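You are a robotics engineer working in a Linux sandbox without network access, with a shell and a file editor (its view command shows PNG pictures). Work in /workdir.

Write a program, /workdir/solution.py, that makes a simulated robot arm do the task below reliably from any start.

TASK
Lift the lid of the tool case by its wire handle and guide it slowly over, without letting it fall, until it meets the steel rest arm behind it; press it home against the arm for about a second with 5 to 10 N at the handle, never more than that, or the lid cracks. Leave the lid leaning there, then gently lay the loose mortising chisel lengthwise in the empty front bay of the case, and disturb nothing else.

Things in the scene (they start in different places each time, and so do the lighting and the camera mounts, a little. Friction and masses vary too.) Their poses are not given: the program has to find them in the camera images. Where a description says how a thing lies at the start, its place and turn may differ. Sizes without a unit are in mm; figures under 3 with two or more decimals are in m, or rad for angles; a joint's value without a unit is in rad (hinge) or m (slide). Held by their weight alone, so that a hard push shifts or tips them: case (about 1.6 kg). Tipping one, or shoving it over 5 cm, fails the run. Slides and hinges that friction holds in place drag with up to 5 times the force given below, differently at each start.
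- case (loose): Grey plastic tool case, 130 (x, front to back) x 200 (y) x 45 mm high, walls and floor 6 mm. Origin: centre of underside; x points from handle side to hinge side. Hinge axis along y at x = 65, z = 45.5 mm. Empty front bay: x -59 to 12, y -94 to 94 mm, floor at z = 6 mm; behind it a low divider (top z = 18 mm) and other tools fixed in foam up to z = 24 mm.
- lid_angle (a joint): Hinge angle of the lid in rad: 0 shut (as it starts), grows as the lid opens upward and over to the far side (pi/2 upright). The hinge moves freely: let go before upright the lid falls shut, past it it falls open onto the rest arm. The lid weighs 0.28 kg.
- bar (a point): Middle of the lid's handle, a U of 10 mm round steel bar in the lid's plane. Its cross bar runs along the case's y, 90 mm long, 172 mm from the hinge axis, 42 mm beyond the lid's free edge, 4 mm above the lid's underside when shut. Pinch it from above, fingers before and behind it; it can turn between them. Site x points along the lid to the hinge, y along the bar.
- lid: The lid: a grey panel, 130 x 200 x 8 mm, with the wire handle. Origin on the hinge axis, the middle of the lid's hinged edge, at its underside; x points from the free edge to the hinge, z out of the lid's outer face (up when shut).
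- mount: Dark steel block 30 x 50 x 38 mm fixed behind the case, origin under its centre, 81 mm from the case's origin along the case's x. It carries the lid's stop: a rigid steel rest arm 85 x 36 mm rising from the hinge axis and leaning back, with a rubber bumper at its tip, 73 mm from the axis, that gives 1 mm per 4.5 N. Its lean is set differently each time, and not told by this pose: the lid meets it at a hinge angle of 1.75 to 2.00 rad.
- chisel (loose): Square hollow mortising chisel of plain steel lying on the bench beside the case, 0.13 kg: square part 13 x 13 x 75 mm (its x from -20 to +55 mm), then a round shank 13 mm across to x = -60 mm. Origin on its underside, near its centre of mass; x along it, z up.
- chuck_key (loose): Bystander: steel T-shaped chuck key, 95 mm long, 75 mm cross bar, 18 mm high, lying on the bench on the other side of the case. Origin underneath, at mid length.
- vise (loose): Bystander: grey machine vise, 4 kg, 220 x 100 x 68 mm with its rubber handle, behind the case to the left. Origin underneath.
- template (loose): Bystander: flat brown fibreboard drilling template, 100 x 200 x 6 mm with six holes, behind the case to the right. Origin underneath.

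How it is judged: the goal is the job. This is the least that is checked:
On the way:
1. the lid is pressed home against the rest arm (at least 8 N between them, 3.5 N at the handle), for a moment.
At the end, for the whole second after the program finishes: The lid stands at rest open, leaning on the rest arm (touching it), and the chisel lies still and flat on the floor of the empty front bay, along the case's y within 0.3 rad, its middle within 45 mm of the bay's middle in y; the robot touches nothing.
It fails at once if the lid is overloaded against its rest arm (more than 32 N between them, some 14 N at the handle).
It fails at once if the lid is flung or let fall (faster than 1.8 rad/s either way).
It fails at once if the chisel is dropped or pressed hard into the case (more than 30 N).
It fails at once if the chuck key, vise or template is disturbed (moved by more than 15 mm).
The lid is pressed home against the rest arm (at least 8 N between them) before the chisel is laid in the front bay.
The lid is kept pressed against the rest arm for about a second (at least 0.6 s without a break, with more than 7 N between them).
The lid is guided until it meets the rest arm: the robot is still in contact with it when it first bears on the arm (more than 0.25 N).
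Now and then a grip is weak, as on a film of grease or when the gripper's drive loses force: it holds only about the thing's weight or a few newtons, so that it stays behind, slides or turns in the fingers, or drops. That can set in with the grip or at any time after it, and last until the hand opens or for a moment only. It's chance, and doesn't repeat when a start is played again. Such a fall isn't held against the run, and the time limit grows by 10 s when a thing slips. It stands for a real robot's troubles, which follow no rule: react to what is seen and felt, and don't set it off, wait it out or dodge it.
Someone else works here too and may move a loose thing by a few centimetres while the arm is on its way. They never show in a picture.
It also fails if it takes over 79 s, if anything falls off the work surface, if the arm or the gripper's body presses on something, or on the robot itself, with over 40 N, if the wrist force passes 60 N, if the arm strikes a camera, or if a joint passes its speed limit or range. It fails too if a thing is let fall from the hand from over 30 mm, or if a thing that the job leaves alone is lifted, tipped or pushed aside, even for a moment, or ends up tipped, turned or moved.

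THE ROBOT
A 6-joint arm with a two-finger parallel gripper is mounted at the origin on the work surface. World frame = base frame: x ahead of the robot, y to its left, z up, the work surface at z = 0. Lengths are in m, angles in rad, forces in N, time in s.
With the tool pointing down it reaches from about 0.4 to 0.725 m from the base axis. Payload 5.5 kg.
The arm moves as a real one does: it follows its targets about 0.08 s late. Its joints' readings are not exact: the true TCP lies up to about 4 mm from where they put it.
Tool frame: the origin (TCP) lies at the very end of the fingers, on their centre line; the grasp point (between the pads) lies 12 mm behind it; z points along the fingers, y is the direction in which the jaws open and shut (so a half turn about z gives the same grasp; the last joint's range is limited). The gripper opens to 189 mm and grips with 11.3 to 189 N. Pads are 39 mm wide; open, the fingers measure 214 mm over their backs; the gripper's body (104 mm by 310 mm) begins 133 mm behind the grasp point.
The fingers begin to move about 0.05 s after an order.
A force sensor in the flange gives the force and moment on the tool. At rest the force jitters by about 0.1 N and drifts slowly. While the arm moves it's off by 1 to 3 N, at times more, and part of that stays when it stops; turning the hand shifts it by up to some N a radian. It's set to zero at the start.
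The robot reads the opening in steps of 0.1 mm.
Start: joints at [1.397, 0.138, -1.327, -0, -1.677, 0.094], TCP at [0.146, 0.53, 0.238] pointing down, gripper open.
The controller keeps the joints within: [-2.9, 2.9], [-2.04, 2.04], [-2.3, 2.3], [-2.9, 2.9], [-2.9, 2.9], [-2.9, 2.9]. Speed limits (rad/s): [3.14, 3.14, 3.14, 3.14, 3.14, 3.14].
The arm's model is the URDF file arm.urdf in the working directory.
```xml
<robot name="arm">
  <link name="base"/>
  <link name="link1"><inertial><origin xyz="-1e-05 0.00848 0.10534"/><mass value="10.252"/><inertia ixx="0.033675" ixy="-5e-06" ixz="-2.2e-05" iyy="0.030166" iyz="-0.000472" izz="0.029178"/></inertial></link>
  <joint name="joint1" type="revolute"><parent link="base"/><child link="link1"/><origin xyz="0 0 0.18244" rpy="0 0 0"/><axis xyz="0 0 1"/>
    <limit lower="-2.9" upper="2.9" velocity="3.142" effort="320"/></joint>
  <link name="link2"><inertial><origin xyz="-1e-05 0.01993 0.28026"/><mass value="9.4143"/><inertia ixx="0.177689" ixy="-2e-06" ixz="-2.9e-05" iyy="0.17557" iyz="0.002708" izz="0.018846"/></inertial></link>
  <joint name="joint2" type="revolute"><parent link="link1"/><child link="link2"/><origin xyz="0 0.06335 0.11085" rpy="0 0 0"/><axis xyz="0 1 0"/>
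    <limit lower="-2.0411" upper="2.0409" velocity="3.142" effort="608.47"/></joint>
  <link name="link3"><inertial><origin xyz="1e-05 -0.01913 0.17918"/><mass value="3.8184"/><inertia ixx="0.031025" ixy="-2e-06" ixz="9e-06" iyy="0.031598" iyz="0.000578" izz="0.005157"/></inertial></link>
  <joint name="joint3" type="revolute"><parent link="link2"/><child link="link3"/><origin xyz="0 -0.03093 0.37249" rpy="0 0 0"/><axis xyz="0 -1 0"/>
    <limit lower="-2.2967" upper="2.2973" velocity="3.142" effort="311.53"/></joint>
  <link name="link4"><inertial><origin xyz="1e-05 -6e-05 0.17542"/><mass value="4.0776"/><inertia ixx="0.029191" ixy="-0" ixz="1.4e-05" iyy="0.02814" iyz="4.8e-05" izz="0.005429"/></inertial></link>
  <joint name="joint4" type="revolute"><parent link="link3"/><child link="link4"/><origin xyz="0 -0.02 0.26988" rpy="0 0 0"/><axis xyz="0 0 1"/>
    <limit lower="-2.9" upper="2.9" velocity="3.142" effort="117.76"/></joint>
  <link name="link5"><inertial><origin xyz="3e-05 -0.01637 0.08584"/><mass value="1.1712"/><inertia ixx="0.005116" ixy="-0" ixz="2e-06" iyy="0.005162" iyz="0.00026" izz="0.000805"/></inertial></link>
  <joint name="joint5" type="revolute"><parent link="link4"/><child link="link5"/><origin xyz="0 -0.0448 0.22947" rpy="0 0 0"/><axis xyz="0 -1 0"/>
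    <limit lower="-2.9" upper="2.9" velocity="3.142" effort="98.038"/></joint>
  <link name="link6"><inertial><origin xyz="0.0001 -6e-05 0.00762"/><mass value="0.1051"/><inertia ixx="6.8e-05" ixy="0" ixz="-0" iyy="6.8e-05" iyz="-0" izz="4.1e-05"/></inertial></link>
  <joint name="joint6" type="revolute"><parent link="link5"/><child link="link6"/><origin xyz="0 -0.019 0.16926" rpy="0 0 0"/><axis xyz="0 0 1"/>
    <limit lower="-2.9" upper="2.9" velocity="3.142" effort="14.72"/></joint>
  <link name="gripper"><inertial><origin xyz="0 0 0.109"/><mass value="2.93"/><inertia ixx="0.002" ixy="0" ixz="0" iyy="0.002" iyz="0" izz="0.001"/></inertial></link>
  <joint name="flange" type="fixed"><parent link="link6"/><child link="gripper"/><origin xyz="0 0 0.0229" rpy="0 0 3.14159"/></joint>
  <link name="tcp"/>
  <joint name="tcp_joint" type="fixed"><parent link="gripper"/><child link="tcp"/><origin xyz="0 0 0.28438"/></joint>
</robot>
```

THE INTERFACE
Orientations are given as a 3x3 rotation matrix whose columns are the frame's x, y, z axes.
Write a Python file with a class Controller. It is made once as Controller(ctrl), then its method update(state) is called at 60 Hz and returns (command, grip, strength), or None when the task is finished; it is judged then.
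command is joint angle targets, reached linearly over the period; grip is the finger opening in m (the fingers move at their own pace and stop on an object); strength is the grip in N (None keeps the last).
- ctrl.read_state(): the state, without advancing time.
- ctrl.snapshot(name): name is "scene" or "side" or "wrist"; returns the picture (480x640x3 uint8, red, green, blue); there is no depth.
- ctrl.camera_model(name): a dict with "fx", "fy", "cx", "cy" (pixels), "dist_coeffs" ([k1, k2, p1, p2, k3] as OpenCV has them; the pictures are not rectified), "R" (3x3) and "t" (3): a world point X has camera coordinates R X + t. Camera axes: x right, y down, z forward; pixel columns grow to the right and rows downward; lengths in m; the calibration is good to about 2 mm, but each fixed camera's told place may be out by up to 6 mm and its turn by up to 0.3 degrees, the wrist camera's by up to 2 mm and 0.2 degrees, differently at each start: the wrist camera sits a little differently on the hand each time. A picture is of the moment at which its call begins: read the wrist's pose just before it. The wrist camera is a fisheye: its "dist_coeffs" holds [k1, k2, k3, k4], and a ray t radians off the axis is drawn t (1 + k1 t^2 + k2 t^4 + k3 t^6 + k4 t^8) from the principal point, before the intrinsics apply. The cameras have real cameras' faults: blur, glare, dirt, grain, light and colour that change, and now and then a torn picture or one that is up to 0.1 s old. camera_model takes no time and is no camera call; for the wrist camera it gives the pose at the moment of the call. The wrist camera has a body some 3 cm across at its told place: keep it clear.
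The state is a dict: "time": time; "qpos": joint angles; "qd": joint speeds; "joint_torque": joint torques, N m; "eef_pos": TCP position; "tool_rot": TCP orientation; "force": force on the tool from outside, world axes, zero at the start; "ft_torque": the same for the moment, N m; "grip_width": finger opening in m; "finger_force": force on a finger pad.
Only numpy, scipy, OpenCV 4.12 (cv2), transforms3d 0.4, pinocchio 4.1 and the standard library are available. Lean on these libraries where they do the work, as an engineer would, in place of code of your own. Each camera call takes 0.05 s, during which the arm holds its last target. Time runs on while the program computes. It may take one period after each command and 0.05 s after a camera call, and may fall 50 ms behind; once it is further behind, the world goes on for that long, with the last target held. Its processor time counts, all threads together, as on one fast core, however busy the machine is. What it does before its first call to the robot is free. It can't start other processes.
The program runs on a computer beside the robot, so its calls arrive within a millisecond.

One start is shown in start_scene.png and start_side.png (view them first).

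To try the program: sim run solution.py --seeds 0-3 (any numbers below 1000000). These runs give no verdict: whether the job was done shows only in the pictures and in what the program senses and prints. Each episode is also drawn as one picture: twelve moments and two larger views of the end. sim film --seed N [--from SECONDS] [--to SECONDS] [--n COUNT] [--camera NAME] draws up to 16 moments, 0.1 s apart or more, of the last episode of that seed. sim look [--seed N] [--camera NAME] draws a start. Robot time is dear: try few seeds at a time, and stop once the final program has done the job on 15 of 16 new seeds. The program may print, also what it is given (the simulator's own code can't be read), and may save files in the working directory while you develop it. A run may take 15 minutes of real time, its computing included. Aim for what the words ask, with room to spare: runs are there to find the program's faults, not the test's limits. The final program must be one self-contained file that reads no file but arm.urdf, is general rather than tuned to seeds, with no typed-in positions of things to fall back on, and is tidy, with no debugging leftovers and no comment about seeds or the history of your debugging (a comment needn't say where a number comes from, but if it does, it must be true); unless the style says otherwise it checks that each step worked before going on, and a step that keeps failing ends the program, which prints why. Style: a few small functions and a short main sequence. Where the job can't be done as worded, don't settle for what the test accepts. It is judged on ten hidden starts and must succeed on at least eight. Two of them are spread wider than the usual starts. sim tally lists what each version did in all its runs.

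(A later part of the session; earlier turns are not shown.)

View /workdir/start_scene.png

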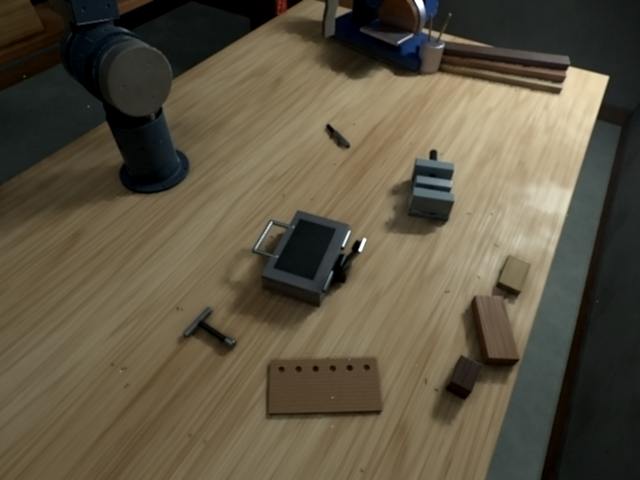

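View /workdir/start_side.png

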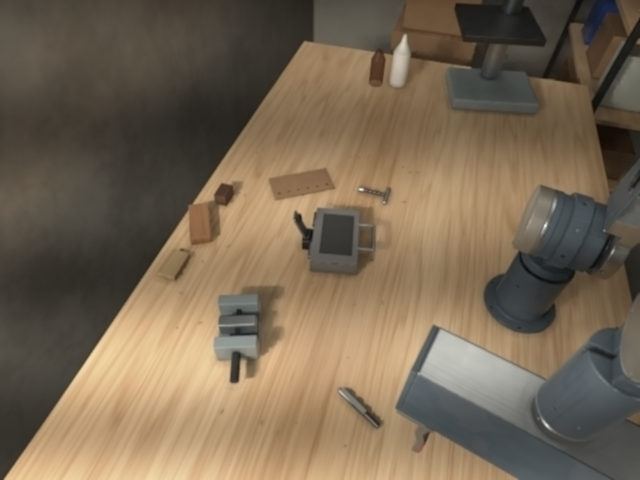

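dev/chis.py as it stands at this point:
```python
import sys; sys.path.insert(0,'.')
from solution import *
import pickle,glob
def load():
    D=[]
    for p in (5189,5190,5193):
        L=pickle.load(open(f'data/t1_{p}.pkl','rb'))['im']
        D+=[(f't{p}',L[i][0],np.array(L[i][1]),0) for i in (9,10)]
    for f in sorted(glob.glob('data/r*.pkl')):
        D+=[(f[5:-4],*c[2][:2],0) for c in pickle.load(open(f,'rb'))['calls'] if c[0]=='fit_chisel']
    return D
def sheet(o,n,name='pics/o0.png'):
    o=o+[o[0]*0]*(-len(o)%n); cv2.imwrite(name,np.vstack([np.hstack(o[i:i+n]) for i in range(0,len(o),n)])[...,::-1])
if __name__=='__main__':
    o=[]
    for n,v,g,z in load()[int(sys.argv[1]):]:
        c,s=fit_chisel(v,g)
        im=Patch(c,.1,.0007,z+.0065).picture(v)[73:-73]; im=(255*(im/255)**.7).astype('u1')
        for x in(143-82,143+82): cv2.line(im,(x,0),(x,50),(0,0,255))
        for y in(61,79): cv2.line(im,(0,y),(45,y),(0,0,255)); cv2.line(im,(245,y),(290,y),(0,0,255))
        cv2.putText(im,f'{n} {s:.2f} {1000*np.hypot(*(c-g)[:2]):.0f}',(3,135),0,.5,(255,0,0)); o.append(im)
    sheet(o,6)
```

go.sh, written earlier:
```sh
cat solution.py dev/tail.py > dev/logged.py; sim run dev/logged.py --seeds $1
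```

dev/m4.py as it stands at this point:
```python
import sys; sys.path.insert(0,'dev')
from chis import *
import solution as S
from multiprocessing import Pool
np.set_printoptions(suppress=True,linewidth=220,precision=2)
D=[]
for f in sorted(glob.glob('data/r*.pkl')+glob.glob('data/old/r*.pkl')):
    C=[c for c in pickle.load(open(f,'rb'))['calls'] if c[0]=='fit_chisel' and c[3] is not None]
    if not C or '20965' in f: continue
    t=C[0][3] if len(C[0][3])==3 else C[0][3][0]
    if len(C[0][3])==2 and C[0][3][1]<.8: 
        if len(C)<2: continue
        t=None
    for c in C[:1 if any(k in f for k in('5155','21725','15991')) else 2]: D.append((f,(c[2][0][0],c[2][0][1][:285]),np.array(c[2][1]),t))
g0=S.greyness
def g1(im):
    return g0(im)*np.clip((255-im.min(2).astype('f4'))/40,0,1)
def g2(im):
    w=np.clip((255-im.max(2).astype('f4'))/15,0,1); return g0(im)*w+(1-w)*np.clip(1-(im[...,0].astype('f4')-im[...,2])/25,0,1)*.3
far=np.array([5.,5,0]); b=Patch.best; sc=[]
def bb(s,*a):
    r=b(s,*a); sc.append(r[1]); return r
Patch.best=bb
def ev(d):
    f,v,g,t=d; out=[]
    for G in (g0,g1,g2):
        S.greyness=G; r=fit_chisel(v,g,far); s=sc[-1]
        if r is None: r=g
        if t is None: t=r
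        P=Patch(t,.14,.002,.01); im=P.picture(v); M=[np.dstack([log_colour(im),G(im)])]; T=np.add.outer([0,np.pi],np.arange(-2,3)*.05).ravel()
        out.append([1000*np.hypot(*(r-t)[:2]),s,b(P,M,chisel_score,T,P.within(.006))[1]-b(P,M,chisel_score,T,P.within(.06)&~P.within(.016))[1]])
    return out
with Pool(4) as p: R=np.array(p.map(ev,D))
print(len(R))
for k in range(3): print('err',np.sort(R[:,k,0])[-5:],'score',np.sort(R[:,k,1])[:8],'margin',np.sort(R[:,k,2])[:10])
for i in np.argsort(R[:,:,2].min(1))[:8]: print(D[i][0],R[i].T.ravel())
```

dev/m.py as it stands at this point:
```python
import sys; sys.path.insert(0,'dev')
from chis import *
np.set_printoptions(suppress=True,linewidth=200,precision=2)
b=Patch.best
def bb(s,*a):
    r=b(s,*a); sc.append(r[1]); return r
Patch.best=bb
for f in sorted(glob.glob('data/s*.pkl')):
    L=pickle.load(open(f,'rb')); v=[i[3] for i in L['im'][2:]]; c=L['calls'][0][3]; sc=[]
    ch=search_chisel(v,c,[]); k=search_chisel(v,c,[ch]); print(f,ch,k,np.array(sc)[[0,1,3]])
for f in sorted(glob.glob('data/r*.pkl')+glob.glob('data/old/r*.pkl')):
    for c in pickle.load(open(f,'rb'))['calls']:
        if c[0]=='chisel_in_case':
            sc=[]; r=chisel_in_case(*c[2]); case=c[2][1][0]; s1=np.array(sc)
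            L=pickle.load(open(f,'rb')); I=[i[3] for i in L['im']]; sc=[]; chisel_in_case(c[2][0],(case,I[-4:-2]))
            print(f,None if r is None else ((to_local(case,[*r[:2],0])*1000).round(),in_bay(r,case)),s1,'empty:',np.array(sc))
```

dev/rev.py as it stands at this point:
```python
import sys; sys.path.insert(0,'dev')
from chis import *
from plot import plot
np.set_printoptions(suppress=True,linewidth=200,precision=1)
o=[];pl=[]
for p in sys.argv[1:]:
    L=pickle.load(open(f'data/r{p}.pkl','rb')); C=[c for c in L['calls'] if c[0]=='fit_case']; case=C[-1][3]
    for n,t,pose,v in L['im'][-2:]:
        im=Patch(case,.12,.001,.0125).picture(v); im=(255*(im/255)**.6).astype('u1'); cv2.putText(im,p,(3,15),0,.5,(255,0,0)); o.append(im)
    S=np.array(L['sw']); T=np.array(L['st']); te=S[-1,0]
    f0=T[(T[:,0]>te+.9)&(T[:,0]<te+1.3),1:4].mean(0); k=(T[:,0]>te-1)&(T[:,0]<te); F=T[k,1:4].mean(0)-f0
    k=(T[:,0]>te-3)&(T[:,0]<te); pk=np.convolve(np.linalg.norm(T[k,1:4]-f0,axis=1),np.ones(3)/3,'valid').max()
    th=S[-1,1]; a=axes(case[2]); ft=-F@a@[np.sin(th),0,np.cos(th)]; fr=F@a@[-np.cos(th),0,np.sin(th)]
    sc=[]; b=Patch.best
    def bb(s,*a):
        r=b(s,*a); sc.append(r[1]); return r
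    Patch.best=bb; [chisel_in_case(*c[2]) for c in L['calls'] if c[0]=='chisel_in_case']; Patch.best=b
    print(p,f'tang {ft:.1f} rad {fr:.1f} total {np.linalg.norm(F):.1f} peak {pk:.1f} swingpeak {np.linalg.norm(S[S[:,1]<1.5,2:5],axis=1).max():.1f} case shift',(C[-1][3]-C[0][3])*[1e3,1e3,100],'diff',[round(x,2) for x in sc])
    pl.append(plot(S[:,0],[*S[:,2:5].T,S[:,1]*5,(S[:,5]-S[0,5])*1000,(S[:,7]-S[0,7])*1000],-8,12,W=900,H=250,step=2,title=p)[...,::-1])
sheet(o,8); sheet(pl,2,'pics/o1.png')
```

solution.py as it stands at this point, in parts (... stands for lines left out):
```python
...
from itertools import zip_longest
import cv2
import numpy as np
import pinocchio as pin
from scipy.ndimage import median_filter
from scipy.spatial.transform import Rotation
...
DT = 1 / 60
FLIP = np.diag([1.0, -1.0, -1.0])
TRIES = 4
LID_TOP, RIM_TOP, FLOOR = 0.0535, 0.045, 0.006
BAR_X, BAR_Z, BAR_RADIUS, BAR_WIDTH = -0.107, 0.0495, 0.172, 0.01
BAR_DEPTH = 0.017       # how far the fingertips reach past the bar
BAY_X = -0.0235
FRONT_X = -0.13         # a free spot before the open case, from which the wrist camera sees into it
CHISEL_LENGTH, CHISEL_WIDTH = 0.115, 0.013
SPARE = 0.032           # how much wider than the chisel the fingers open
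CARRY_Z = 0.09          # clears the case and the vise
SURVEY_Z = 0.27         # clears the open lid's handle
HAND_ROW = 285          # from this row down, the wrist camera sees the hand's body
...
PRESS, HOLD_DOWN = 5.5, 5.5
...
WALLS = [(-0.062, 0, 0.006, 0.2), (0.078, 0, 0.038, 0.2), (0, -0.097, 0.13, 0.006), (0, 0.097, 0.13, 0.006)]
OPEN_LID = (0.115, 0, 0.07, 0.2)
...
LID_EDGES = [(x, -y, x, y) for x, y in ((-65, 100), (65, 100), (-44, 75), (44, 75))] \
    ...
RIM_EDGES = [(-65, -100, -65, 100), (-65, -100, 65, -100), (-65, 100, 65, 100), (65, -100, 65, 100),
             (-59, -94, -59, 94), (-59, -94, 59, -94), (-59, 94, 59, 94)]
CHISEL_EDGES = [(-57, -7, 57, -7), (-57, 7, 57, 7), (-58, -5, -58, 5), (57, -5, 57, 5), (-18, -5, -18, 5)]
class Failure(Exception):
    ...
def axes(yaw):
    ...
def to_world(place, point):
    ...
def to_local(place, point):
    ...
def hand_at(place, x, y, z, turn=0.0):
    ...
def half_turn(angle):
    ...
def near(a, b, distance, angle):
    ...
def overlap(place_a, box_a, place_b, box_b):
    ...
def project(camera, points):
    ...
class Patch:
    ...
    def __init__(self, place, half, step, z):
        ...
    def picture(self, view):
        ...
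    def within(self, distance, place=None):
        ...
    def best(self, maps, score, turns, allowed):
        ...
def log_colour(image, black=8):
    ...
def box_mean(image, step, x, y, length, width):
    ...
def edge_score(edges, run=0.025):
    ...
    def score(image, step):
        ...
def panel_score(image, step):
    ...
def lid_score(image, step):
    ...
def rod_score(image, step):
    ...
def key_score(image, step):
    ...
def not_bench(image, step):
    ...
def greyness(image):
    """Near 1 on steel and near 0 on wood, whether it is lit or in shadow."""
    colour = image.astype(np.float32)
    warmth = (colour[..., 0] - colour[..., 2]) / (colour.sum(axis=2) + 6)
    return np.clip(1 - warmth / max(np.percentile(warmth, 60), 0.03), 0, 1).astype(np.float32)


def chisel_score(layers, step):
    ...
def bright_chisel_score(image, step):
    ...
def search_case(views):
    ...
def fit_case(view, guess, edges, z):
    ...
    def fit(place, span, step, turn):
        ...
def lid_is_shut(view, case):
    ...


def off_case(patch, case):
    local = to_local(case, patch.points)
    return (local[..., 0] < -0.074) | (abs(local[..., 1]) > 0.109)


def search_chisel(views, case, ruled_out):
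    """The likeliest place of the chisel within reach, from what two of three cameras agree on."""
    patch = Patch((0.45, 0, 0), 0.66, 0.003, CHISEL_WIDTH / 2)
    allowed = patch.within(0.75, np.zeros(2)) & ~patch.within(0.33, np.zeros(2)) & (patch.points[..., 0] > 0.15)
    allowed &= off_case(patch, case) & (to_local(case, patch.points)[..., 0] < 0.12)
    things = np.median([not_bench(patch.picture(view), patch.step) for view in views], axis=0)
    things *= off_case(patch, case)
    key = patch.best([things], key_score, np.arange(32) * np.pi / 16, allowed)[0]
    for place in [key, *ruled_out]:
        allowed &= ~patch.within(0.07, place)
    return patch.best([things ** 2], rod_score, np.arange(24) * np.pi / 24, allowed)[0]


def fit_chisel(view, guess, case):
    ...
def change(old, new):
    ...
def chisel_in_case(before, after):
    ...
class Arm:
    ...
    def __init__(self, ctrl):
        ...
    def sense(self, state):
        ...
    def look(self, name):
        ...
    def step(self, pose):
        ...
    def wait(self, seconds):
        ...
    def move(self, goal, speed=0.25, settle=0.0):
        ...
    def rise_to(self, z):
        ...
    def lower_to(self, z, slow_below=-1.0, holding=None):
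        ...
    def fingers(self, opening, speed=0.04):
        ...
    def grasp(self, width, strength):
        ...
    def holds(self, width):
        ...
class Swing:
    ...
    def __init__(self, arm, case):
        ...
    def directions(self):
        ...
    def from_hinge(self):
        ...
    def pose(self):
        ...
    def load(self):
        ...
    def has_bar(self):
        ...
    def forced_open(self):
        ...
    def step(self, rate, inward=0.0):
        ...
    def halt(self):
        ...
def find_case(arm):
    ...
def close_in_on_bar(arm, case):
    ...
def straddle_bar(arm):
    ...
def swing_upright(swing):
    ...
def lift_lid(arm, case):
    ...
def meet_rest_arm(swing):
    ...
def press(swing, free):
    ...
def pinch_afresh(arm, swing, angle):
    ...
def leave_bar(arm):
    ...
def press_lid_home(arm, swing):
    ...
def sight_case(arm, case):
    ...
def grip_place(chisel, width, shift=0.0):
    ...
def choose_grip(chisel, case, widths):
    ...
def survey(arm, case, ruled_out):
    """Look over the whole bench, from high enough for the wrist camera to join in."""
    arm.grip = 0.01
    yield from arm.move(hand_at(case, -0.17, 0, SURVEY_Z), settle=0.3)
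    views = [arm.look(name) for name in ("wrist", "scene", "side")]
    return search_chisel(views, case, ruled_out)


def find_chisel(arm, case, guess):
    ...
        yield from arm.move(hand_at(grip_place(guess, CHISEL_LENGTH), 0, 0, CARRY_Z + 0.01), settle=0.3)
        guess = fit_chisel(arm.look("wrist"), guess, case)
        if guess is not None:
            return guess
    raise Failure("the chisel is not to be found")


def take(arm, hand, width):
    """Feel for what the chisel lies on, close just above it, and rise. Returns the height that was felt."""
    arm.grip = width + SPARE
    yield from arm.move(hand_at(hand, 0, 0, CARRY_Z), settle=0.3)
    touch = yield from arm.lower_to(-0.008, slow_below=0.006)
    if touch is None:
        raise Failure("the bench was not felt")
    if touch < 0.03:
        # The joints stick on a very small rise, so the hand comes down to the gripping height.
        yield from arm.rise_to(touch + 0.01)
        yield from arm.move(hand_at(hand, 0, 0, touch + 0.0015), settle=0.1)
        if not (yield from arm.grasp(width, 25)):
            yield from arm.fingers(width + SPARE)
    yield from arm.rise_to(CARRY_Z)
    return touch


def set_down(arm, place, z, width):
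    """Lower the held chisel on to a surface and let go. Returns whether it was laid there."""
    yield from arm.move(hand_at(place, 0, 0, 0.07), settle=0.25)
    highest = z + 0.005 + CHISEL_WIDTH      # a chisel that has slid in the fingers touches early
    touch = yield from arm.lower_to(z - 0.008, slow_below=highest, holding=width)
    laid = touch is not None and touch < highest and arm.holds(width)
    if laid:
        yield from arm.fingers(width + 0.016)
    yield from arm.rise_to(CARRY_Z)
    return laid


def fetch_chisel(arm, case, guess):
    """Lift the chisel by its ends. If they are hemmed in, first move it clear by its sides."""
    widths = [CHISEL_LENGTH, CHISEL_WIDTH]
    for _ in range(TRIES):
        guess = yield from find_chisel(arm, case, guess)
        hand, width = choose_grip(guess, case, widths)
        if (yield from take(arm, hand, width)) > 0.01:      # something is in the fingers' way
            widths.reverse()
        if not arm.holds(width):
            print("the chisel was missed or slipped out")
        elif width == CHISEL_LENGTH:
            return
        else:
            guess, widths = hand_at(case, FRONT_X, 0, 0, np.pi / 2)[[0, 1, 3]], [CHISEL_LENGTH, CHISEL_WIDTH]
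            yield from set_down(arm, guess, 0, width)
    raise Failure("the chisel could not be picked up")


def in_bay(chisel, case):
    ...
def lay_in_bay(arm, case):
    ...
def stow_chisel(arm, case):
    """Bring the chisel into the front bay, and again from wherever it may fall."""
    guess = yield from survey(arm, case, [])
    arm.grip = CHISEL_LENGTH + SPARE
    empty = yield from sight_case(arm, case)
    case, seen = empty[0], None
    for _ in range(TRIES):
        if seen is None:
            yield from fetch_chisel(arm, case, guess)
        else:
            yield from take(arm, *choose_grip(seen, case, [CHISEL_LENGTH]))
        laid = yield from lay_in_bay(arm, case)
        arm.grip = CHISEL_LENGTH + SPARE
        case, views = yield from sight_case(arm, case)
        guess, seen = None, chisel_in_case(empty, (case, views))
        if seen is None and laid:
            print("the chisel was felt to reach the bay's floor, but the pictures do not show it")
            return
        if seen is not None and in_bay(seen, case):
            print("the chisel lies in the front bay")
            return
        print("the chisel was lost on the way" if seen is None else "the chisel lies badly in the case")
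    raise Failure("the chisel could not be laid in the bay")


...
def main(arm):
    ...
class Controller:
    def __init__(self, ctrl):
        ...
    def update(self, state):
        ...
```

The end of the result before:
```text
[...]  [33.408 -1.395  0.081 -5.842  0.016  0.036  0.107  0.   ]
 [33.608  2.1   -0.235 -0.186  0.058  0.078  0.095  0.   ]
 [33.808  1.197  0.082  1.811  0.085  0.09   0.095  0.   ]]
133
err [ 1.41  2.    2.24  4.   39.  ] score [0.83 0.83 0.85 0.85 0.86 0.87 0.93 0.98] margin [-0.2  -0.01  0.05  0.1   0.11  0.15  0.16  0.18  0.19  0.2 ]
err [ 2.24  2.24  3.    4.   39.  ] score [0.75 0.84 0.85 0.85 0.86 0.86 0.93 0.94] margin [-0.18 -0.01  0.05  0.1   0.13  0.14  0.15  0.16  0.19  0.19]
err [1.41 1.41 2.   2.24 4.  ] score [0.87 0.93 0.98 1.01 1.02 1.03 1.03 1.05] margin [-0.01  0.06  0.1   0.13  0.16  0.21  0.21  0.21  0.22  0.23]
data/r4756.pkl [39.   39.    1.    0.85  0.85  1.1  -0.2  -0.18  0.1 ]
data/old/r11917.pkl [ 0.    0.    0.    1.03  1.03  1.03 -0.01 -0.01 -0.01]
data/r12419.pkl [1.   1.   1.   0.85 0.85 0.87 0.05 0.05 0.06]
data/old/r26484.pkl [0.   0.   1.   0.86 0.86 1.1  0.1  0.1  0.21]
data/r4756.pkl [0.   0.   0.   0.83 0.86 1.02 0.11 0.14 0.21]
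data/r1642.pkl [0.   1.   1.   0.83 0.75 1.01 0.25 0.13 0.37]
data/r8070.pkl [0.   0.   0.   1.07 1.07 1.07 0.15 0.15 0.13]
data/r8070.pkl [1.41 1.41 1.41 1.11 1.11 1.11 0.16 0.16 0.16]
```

```bash
cd /workdir; python3 - <<'E'
s=open('solution.py').read()
def rep(a,b):
    global s
    assert s.count(a)==1,a
    s=s.replace(a,b)
rep('''whether it is lit or in shadow."""''','''whether lit or in shadow. Blown-out white counts for little."""''')
rep('''    return np.clip(1 - warmth / max(np.percentile(warmth, 60), 0.03), 0, 1).astype(np.float32)
''','''    grey = np.clip(1 - warmth / max(np.percentile(warmth, 60), 0.03), 0, 1)
    return (grey * np.interp(colour.max(axis=2), [240, 255], [1, 0.3])).astype(np.float32)
''')
rep('''def take(arm, hand, width):
    """Feel for what the chisel lies on, close just above it, and rise. Returns the height that was felt."""''','''def take(arm, hand, width, highest=0.008):
    """Feel for what the chisel lies on, close just above it, and rise.

    Returns whether the fingers came down freely to below a height.
    """''')
rep("    if touch < 0.03:\n","    if touch < highest:\n")
rep("    yield from arm.rise_to(CARRY_Z)\n    return touch\n","    yield from arm.rise_to(CARRY_Z)\n    return touch < highest\n")
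rep("        if (yield from take(arm, hand, width)) > 0.01:      # something is in the fingers' way\n","        if not (yield from take(arm, hand, width)):\n")
rep("[CHISEL_LENGTH]))","[CHISEL_LENGTH]), highest=0.032)")
open('solution.py','w').write(s)
E
sed -i 's/(g0,g1,g2)/(g0,)/; s/range(3): print/range(1): print/' dev/m4.py; OMP_NUM_THREADS=1 python3 dev/m4.py | head -2
python3 - <<'E'
import sys; sys.path.insert(0,'dev')
from chis import *
np.set_printoptions(suppress=True,linewidth=200,precision=2)
b=Patch.best
def bb(s,*a):
    r=b(s,*a); sc.append(r[1]); return r
Patch.best=bb
for f in sorted(glob.glob('data/r*.pkl')+glob.glob('data/old/r2*.pkl')):
    L=pickle.load(open(f,'rb')); S=[c for c in L['calls'] if c[0]=='search_chisel' and len(c[2][0])==3]
    if not S: continue
    v,c,_=S[0][2]; sc=[]; ch=search_chisel(v,c,[]); k=search_chisel(v,c,[ch]); print(f,np.hypot(*(ch-S[-1][3])[:2])<.02,to_local(c,[*ch[:2],0])[:2],to_local(c,[*k[:2],0])[:2],np.array(sc)[[0,1,3]])
E
mv data/r*.pkl data/old; sh dev/go.sh 404-408 | grep -v -e drawn -e printed
```

```text
133
err [1.41 1.41 2.   2.24 4.  ] score [0.87 0.93 0.96 0.98 0.98 1.01 1.02 1.03] margin [-0.01  0.01  0.06  0.14  0.16  0.18  0.2   0.21  0.22  0.22]
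data/old/r20470.pkl True [-0.11  0.25] [-0.08  0.01] [0.5  0.68 0.57]
data/old/r21722.pkl True [-0.1  -0.21] [0.05 0.32] [0.5  0.44 0.13]
data/old/r21724.pkl True [-0.2  -0.35] [-0.15 -0.3 ] [0.58 0.4  0.1 ]
data/old/r21725.pkl True [-0.07  0.16] [-0.01  0.11] [0.43 0.55 0.13]
data/old/r22816.pkl True [-0.2   0.31] [0.06 0.35] [0.48 0.59 0.2 ]
data/old/r24925.pkl True [-0.19 -0.4 ] [-0.08  0.03] [0.46 0.57 0.25]
data/old/r24977.pkl True [-0.17 -0.25] [-0.09 -0.  ] [0.53 0.54 0.44]
data/old/r25802.pkl True [-0.1  -0.25] [0.12 0.39] [0.42 0.55 0.1 ]
data/r10042.pkl True [-0.22 -0.43] [-0.08 -0.02] [0.52 0.65 0.16]
data/r10573.pkl True [ 0.03 -0.29] [0.04 0.38] [0.47 0.53 0.17]
data/r12335.pkl True [-0.01 -0.24] [0.01 0.23] [0.47 0.3  0.17]
data/r12419.pkl True [-0.22  0.18] [0.03 0.33] [0.47 0.46 0.19]
data/r13091.pkl True [-0.05 -0.25] [0.03 0.38] [0.62 0.53 0.25]
data/r1641.pkl True [-0.05  0.42] [-0.08 -0.02] [0.52 0.56 0.36]
data/r1642.pkl True [-0.09  0.18] [0.04 0.23] [0.51 0.36 0.22]
data/r1644.pkl True [-0.16 -0.27] [0.02 0.26] [0.53 0.44 0.29]
data/r1645.pkl True [-0.01  0.25] [-0.29 -0.51] [0.58 0.41 0.15]
data/r4756.pkl True [-0.08  0.28] [0.06 0.39] [0.51 0.38 0.18]
data/r5073.pkl True [0.02 0.35] [-0.09 -0.  ] [0.25 0.48 0.2 ]
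data/r5155.pkl True [0.07 0.22] [-0.04 -0.51] [0.52 0.52 0.15]
data/r5797.pkl True [-0.09  0.41] [ 0.01 -0.28] [0.57 0.26 0.14]
data/r8070.pkl True [-0.19 -0.3 ] [-0.08 -0.03] [0.44 0.58 0.17]
data/r9128.pkl True [-0.11 -0.24] [-0.18 -0.22] [0.48 0.45 0.08]
data/r9160.pkl True [-0.07  0.22] [-0.05  0.16] [0.55 0.48 0.12]
seed 404: ran (45.12 s, 2.5 s of it while the program computed)
  peaks (forces smoothed over 0.04 s; joint_speed as a share of its limit): {'wrist_N': 11.76, 'joint_speed': 0.52}; upsets: ['case was moved 27 mm at 2.9 s']
    [20.6] the lid met the rest arm at 1.98 rad and was pressed with 5.5 N
    [43.3] the chisel lies in the front bay
    [43.3] data/r25181.pkl
seed 405: ran (75.25 s, 3.13 s of it while the program computed)
  peaks (forces smoothed over 0.04 s; joint_speed as a share of its limit): {'wrist_N': 12.67, 'joint_speed': 0.64}
    [18.9] the lid met the rest arm at 1.86 rad and was pressed with 5.2 N
    [30.6] the chisel was missed or slipped out
    [39.1] the chisel was missed or slipped out
    [73.3] the chisel lies in the front bay
    [73.3] data/r25184.pkl
seed 406: ran (57.98 s, 2.8 s of it while the program computed)
  peaks (forces smoothed over 0.04 s; joint_speed as a share of its limit): {'wrist_N': 14.38, 'joint_speed': 0.56}
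    [17.8] the lid met the rest arm at 1.80 rad and was pressed with 5.3 N
    [56.2] the chisel lies in the front bay
    [56.2] data/r25180.pkl
seed 407: ran (45.38 s, 2.47 s of it while the program computed)
  peaks (forces smoothed over 0.04 s; joint_speed as a share of its limit): {'wrist_N': 9.29, 'joint_speed': 0.54}
    [20.1] the lid met the rest arm at 1.95 rad and was pressed with 5.4 N
    [43.6] the chisel lies in the front bay
    [43.6] data/r25183.pkl
seed 408: ran (44.68 s, 2.43 s of it while the program computed)
  peaks (forces smoothed over 0.04 s; joint_speed as a share of its limit): {'wrist_N': 13.9, 'joint_speed': 0.58}; upsets: ['case was moved 26 mm at 2.3 s']
    [20.2] the lid met the rest arm at 1.98 rad and was pressed with 5.2 N
    [42.9] the chisel lies in the front bay
    [42.9] data/r27413.pkl
5 run
```

```bash
cd /workdir; python3 - <<'E'
s=open('solution.py').read()
s=s.replace("    things *= off_case(patch, case)\n","    things[~off_case(patch, case)] = 0.8    # one solid thing, so that no wall passes for a rod\n")
open('solution.py','w').write(s)
import sys; sys.path.insert(0,'dev')
from chis import *
np.set_printoptions(suppress=True,linewidth=200,precision=3)
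b=Patch.best
def bb(s,*a):
    r=b(s,*a); sc.append(r[1]); return r
Patch.best=bb; R=[]
for f in sorted(glob.glob('data/old/r*.pkl')):
    L=pickle.load(open(f,'rb')); S=[c for c in L['calls'] if c[0]=='search_chisel' and len(c[2][0])==3]
    if not S: continue
    v,c,_=S[0][2]; sc=[]; ch=search_chisel(v,c,[]); k=search_chisel(v,c,[ch]); R.append([np.hypot(*(ch-S[-1][3])[:2])<.02,sc[1],sc[3]])
print(np.array(R).T.round(2))
L=pickle.load(open('data/r25184.pkl','rb'))
for c in L['calls']: print(c[0],c[1],c[3])
T=np.array(L['st']); print(T[(T[:,0]>29)&(T[:,0]<40)][::15][:,[0,1,2,3,4,5,6,9,13,14]])
E
cp $(ls -t pics/film_*_405.png | head -1) pics/a.png
```

View /workdir/pics/a.png

```text
[[1.   1.   1.   1.   1.   1.   1.   1.   1.   1.   1.   1.   1.   1.   1.   1.   1.   1.   1.   1.   1.   1.   1.   1.   1.  ]
 [0.65 0.53 0.3  0.46 0.53 0.56 0.36 0.44 0.41 0.68 0.44 0.4  0.54 0.59 0.57 0.54 0.55 0.47 0.38 0.48 0.52 0.26 0.58 0.45 0.48]
 [0.12 0.17 0.17 0.19 0.25 0.26 0.22 0.29 0.15 0.36 0.13 0.1  0.07 0.2  0.19 0.25 0.1  0.18 0.18 0.1  0.15 0.16 0.09 0.08 0.1 ]]
search_case 0.0 [0.622 0.04  0.24 ]
fit_case 3.675 [0.627 0.038 0.216]
fit_case 4.8583 [0.627 0.038 0.216]
search_chisel 22.8333 [0.573 0.381 2.094]
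fit_case 24.825 [0.628 0.037 0.216]
fit_chisel 26.8583 [ 0.585  0.38  -0.934]
fit_chisel 31.1833 [ 0.585  0.38  -0.979]
fit_chisel 41.15 [ 0.58   0.377 -0.979]
fit_chisel 59.3167 [0.5   0.007 1.787]
fit_case 66.4417 [0.628 0.037 0.216]
fit_case 73.2917 [0.628 0.037 0.216]
chisel_in_case 73.2917 [0.596 0.069 4.928]
[[29.017  1.435  0.272 -0.068  0.585  0.38   0.045  0.042  0.147  0.   ]
 [29.267  0.635  0.107 -0.066  0.585  0.38   0.035  0.032  0.147  0.   ]
 [29.517  1.418 -0.493  0.268  0.585  0.38   0.025  0.022  0.147  0.   ]
 [29.767  2.206 -0.455 -0.428  0.585  0.38   0.015  0.012  0.147  0.   ]
 [30.017 -1.011  2.115  3.924  0.585  0.38   0.01   0.012  0.147  2.051]
 [30.267  2.501  1.162 -1.974  0.581  0.377  0.029  0.052  0.147  0.   ]
 [30.517  0.543 -0.022  2.453  0.583  0.378  0.079  0.089  0.147  0.   ]
 [30.767  2.11   0.277 -2.254  0.584  0.379  0.091  0.097  0.147  0.   ]
 [31.017  0.963  0.256 -0.317  0.585  0.38   0.1    0.1    0.147  0.   ]
 [31.55   0.884  0.343 -0.639  0.585  0.38   0.1    0.1    0.144  0.   ]
 [31.8    0.84   0.115 -1.051  0.585  0.38   0.1    0.1    0.075  0.   ]
 [32.05   2.519  0.373 -0.158  0.585  0.38   0.1    0.098  0.045  0.   ]
 [32.3    3.433 -0.168  0.56   0.585  0.381  0.1    0.096  0.045  0.   ]
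 [32.55   3.786 -1.545 -0.155  0.587  0.382  0.1    0.093  0.045  0.   ]
 [32.8    3.515 -1.52  -0.91   0.588  0.382  0.098  0.091  0.045  0.   ]
 [33.05   3.429 -0.845 -0.585  0.588  0.382  0.097  0.09   0.045  0.   ]
 [33.3    3.245 -1.211  0.317  0.587  0.382  0.094  0.09   0.045  0.   ]
 [33.55   3.893 -2.135 -0.308  0.586  0.381  0.092  0.09   0.045  0.   ]
 [33.8    3.225 -1.854 -0.186  0.585  0.38   0.087  0.084  0.045  0.   ]
 [34.05   3.372 -2.26  -0.078  0.585  0.38   0.077  0.074  0.045  0.   ]
 [34.3    2.571 -1.515 -0.492  0.585  0.38   0.066  0.064  0.045  0.   ]
 [34.55   3.624 -2.018  0.773  0.585  0.38   0.056  0.054  0.045  0.   ]
 [34.8    3.561 -1.839 -0.278  0.585  0.38   0.046  0.044  0.045  0.   ]
 [35.05   4.038 -1.795  0.303  0.585  0.38   0.036  0.034  0.045  0.   ]
 [35.3    4.076 -1.441  0.138  0.585  0.38   0.026  0.024  0.045  0.   ]
 [35.55   4.12  -2.002 -0.24   0.585  0.38   0.016  0.014  0.045  0.   ]
 [35.8    3.483 -1.775 -0.021  0.585  0.38   0.009  0.008  0.045  0.   ]
 [36.05   3.645 -1.794 -0.28   0.585  0.38   0.006  0.005  0.045  0.   ]
 [36.3    3.516 -2.352 -0.27   0.585  0.38   0.004  0.004  0.045  0.   ]
 [36.55   1.52  -3.071  7.99   0.585  0.38   0.003  0.004  0.045  3.994]
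 [36.8    2.313 -2.725 -1.256  0.581  0.377  0.004  0.013  0.045  0.   ]
 [37.05   3.65  -1.886 -1.085  0.584  0.379  0.007  0.005  0.045  0.   ]
 [37.3    4.002 -1.691 -0.449  0.586  0.381  0.007  0.005  0.044  0.   ]
 [37.55   3.639 -1.513 -0.385  0.587  0.381  0.007  0.005  0.035  0.   ]
 [37.8    3.468 -2.157 -0.56   0.586  0.38   0.005  0.005  0.025  0.   ]
 [38.05   3.959 -1.6    0.022  0.585  0.38   0.005  0.005  0.015  0.   ]
 [38.3    3.822 -1.847  0.402  0.585  0.38   0.005  0.005  0.013 14.094]
 [38.55   4.031 -1.588 -0.102  0.585  0.38   0.005  0.009  0.013  3.098]
 [38.8    3.685 -0.93  -0.23   0.582  0.377  0.032  0.055  0.003  0.   ]
 [39.05   3.191 -2.11   1.686  0.583  0.378  0.08   0.089  0.001  0.   ]
 [39.3    3.421 -2.079 -1.421  0.584  0.379  0.088  0.09   0.028  0.   ]
 [39.55   3.61  -1.344 -0.906  0.585  0.38   0.09   0.091  0.102  0.   ]
 [39.8    3.638 -1.051 -1.94   0.585  0.38   0.092  0.093  0.146  0.   ]]
```

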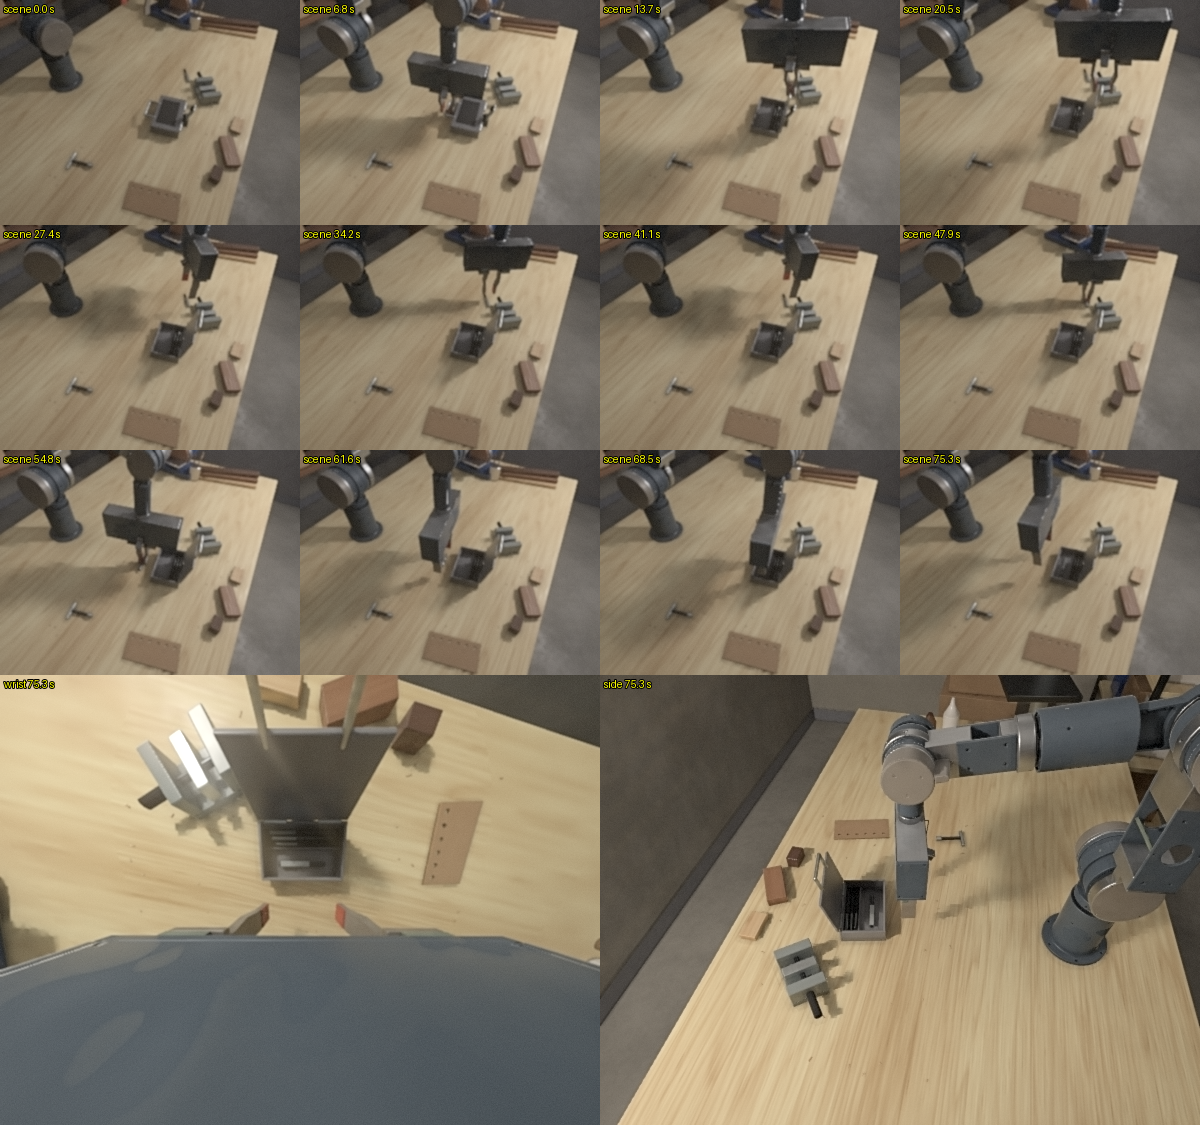

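```bash
cd /workdir; sed -i 's/^TRIES = 4/TRIES = 5/' solution.py; python3 - <<'E'
import ast,re
s=open('/workdir/solution.py').read()
names=[n.name for n in ast.walk(ast.parse(s)) if isinstance(n,ast.FunctionDef)]+re.findall(r'\b[A-Z_]{4,}\b',s)
print({n for n in names if len(re.findall(r'\b'+n+r'\b',s))<2}, max(map(len,s.splitlines())), len(s.splitlines()))
E
sim run solution.py --seeds 500-515 | grep -v -e drawn -e printed; sim tally | tail -3
```

```text
{'WARP_INVERSE_MAP', 'TM_CCOEFF_NORMED', 'update', 'INTERSECT_NONE'} 113 721
seed 500: ran (49.52 s, 3.7 s of it while the program computed)
  peaks (forces smoothed over 0.04 s; joint_speed as a share of its limit): {'wrist_N': 12.2, 'joint_speed': 0.59}; upsets: ['case was moved 22 mm at 2.3 s']
    the lid met the rest arm at 1.91 rad and was pressed with 5.3 N
    the chisel lies in the front bay
seed 501: ran (44.34 s, 2.51 s of it while the program computed)
  peaks (forces smoothed over 0.04 s; joint_speed as a share of its limit): {'wrist_N': 13.62, 'joint_speed': 0.56}
    the lid met the rest arm at 1.89 rad and was pressed with 5.3 N
    the chisel lies in the front bay
seed 502: ran (43.4 s, 2.35 s of it while the program computed)
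  peaks (forces smoothed over 0.04 s; joint_speed as a share of its limit): {'wrist_N': 9.3, 'joint_speed': 0.56}; upsets: ['case was moved 20 mm at 2.3 s']
    the lid met the rest arm at 1.85 rad and was pressed with 5.4 N
    the chisel lies in the front bay
seed 503: ran (42.73 s, 2.35 s of it while the program computed)
  peaks (forces smoothed over 0.04 s; joint_speed as a share of its limit): {'wrist_N': 10.89, 'joint_speed': 0.56}
    the lid met the rest arm at 1.87 rad and was pressed with 5.2 N
    the chisel lies in the front bay
seed 504: ran (44.37 s, 2.43 s of it while the program computed)
  peaks (forces smoothed over 0.04 s; joint_speed as a share of its limit): {'wrist_N': 8.46, 'joint_speed': 0.53}
    the lid met the rest arm at 1.89 rad and was pressed with 5.5 N
    the chisel lies in the front bay
seed 505: ran (46.4 s, 3.55 s of it while the program computed)
  peaks (forces smoothed over 0.04 s; joint_speed as a share of its limit): {'wrist_N': 12.25, 'joint_speed': 0.72}
    the lid met the rest arm at 1.88 rad and was pressed with 5.4 N
    the chisel lies in the front bay
seed 506: ran (43.52 s, 2.57 s of it while the program computed)
  peaks (forces smoothed over 0.04 s; joint_speed as a share of its limit): {'wrist_N': 12.53, 'joint_speed': 0.54}; upsets: ['case was moved 34 mm at 2.7 s']
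    the lid met the rest arm at 1.89 rad and was pressed with 5.4 N
    the chisel lies in the front bay
seed 507: ran (46.34 s, 2.48 s of it while the program computed)
  peaks (forces smoothed over 0.04 s; joint_speed as a share of its limit): {'wrist_N': 8.93, 'joint_speed': 0.53}
    the lid met the rest arm at 1.99 rad and was pressed with 5.4 N
    the chisel lies in the front bay
seed 508: ran (44.55 s, 2.43 s of it while the program computed)
  peaks (forces smoothed over 0.04 s; joint_speed as a share of its limit): {'wrist_N': 9.01, 'joint_speed': 0.6}; upsets: ['case was moved 34 mm at 2.7 s']
    the lid met the rest arm at 1.91 rad and was pressed with 5.4 N
    the chisel lies in the front bay
seed 509: ran (46.05 s, 2.45 s of it while the program computed)
  peaks (forces smoothed over 0.04 s; joint_speed as a share of its limit): {'wrist_N': 9.95, 'joint_speed': 0.53}
    the lid met the rest arm at 1.99 rad and was pressed with 5.4 N
    the chisel lies in the front bay
seed 510: ran (42.9 s, 2.27 s of it while the program computed)
  peaks (forces smoothed over 0.04 s; joint_speed as a share of its limit): {'wrist_N': 9.15, 'joint_speed': 0.57}
    the lid met the rest arm at 1.83 rad and was pressed with 5.2 N
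    the chisel lies in the front bay
seed 511: ran (45.99 s, 2.42 s of it while the program computed)
  peaks (forces smoothed over 0.04 s; joint_speed as a share of its limit): {'wrist_N': 9.42, 'joint_speed': 0.53}
    the lid met the rest arm at 2.00 rad and was pressed with 5.4 N
    the chisel lies in the front bay
seed 512: ran (61.14 s, 2.54 s of it while the program computed)
  peaks (forces smoothed over 0.04 s; joint_speed as a share of its limit): {'wrist_N': 13.54, 'joint_speed': 0.6}
    the lid met the rest arm at 1.99 rad and was pressed with 5.5 N
    the chisel lies in the front bay
seed 513: ran (46.58 s, 2.44 s of it while the program computed)
  peaks (forces smoothed over 0.04 s; joint_speed as a share of its limit): {'wrist_N': 11.03, 'joint_speed': 0.56}; upsets: ['case was moved 31 mm at 2.6 s']
    the lid met the rest arm at 2.03 rad and was pressed with 5.4 N
    the chisel lies in the front bay
seed 514: ran (43.54 s, 2.44 s of it while the program computed)
  peaks (forces smoothed over 0.04 s; joint_speed as a share of its limit): {'wrist_N': 13.56, 'joint_speed': 0.57}
    the lid met the rest arm at 1.82 rad and was pressed with 5.2 N
    the chisel lies in the front bay
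seed 515: ran (44.33 s, 2.33 s of it while the program computed)
  peaks (forces smoothed over 0.04 s; joint_speed as a share of its limit): {'wrist_N': 9.59, 'joint_speed': 0.5}
    the lid met the rest arm at 1.83 rad and was pressed with 5.2 N
    the chisel lies in the front bay
16 run
version 18, dev/logged.py: 17 runs, on seeds 303,400-415; peak wrist force 33 N, highest fall 0 mm, largest shift of a thing to be left alone 0 mm
version 19, dev/logged.py: 5 runs, on seeds 404-408; peak wrist force 14 N, highest fall 0 mm, largest shift of a thing to be left alone 0 mm
version 20, solution.py as it stands: 16 runs, on seeds 500-515; peak wrist force 14 N, highest fall 0 mm, largest shift of a thing to be left alone 0 mm
```

```bash
cd /workdir; python3 - <<'E'
import cv2,glob,numpy as np
o=[]
for s in range(500,516):
    im=cv2.imread(glob.glob(f'pics/film_*_{s}.png')[0]); a=cv2.resize(im[690:920,190:420],(300,300)); b=cv2.resize(im[450:675,960:1185],(200,200)); b=np.pad(b,((0,100),(0,0),(0,0)))
    cv2.putText(b,str(s),(10,250),0,1,(255,255,255)); o.append(np.hstack([a,b]))
cv2.imwrite('pics/a.png',np.vstack([np.hstack(o[i:i+4]) for i in range(0,16,4)]))
E
sed -i 's/te+.9)&(T\[:,0\]<te+1.3)/te+1.0)\&(T[:,0]<te+1.5)/' dev/rev.py
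python3 dev/rev.py 25181 25184 25180 25183 27413; cp data/old/r{1642,1641,1644,1645,9128,9160,10042,10573,12335,12419,13091}.pkl data/;  python3 dev/rev.py 1642 1641 1644 1645 9128 9160 10042 10573 12335 12419 13091
```

View /workdir/pics/a.png

```text
25181 tang 6.0 rad 5.3 total 8.0 peak 8.4 swingpeak 6.6 case shift [ 1.6 -3.   0. ] diff [0.34, 0.87]
25184 tang 6.1 rad 5.7 total 8.4 peak 8.8 swingpeak 8.9 case shift [ 1.2 -0.8  0. ] diff [0.33, 1.02]
25180 tang 6.4 rad 5.5 total 8.5 peak 8.7 swingpeak 6.5 case shift [ 1.5 -2.   0. ] diff [0.68, 1.08]
25183 tang 6.4 rad 6.6 total 9.2 peak 9.6 swingpeak 6.2 case shift [-3.  -1.5  0. ] diff [0.71, 1.15]
27413 tang 6.1 rad 6.0 total 8.6 peak 8.9 swingpeak 7.1 case shift [1.5 1.6 0. ] diff [0.61, 1.22]
1642 tang 5.9 rad 5.6 total 8.2 peak 8.6 swingpeak 6.5 case shift [0. 0. 0.] diff [0.68, 1.02]
1641 tang 5.5 rad 6.0 total 8.1 peak 8.4 swingpeak 5.5 case shift [ 3.1 -0.3  0. ] diff [0.28, 1.21]
1644 tang 6.6 rad 6.0 total 9.0 peak 9.3 swingpeak 7.0 case shift [0. 0. 0.] diff [0.64, 1.19]
1645 tang 6.3 rad 7.0 total 9.5 peak 9.7 swingpeak 7.0 case shift [ 1.7 -2.7  0. ] diff [0.45, 0.98]
9128 tang 6.1 rad 5.9 total 8.5 peak 8.9 swingpeak 6.5 case shift [-1.2  0.8  0. ] diff [0.7, 1.1]
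9160 tang 6.0 rad 6.2 total 8.7 peak 8.9 swingpeak 6.3 case shift [0. 0. 0.] diff [0.67, 1.0]
10042 tang 6.0 rad 6.1 total 8.6 peak 9.0 swingpeak 7.0 case shift [1.  0.1 0. ] diff [0.64, 1.23]
10573 tang 5.9 rad 5.9 total 8.4 peak 8.7 swingpeak 6.5 case shift [3.2 0.2 0. ] diff [0.56, 1.14]
12335 tang 6.1 rad 6.4 total 8.9 peak 9.2 swingpeak 7.5 case shift [0.3 1.  0. ] diff [0.51, 1.24]
12419 tang 6.1 rad 5.4 total 8.2 peak 8.5 swingpeak 6.9 case shift [3.  1.5 0. ] diff [0.63, 1.07]
13091 tang 6.0 rad 6.0 total 8.5 peak 9.0 swingpeak 6.3 case shift [ 3.  -1.4  0. ] diff [0.55, 1.24]
```

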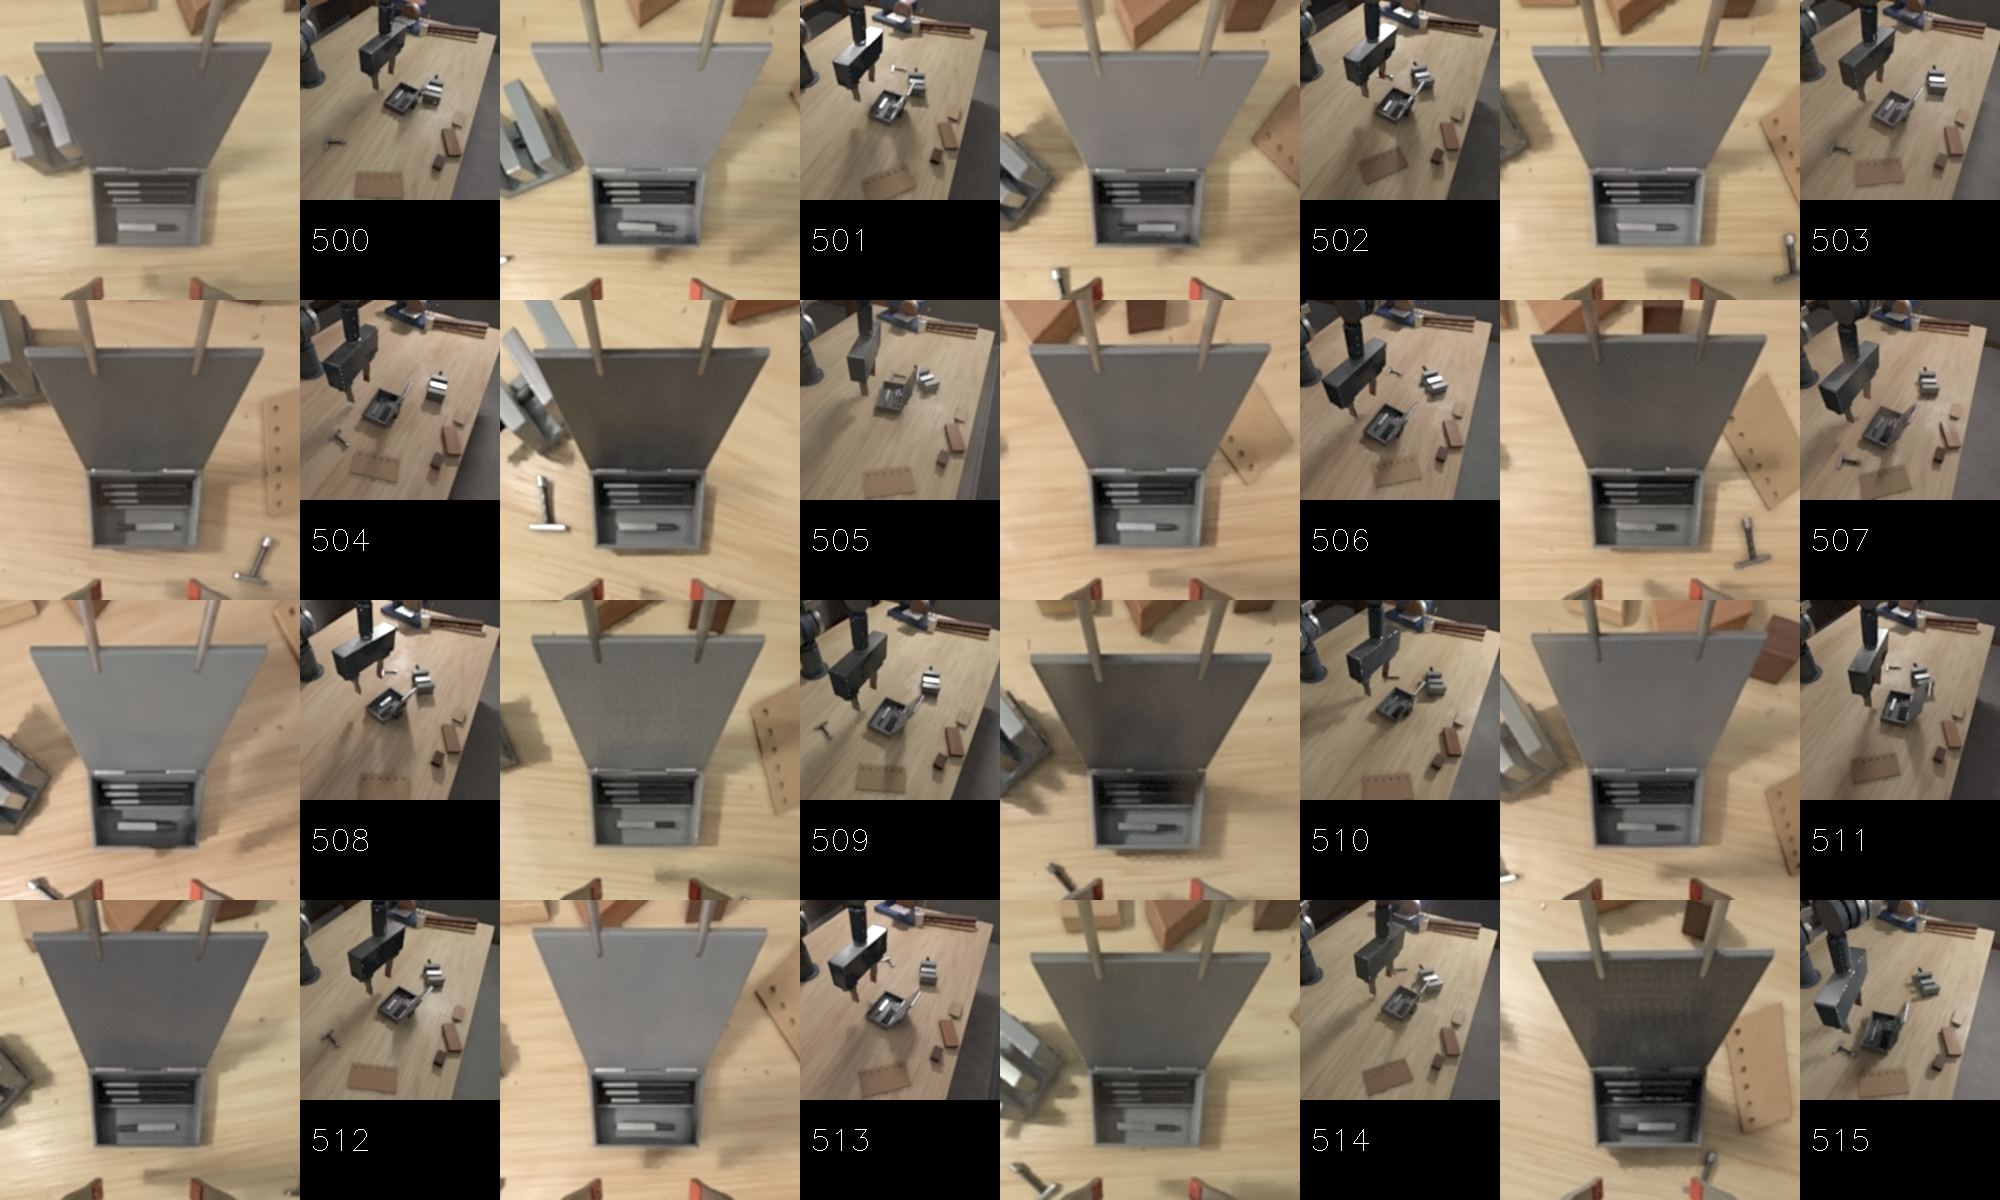

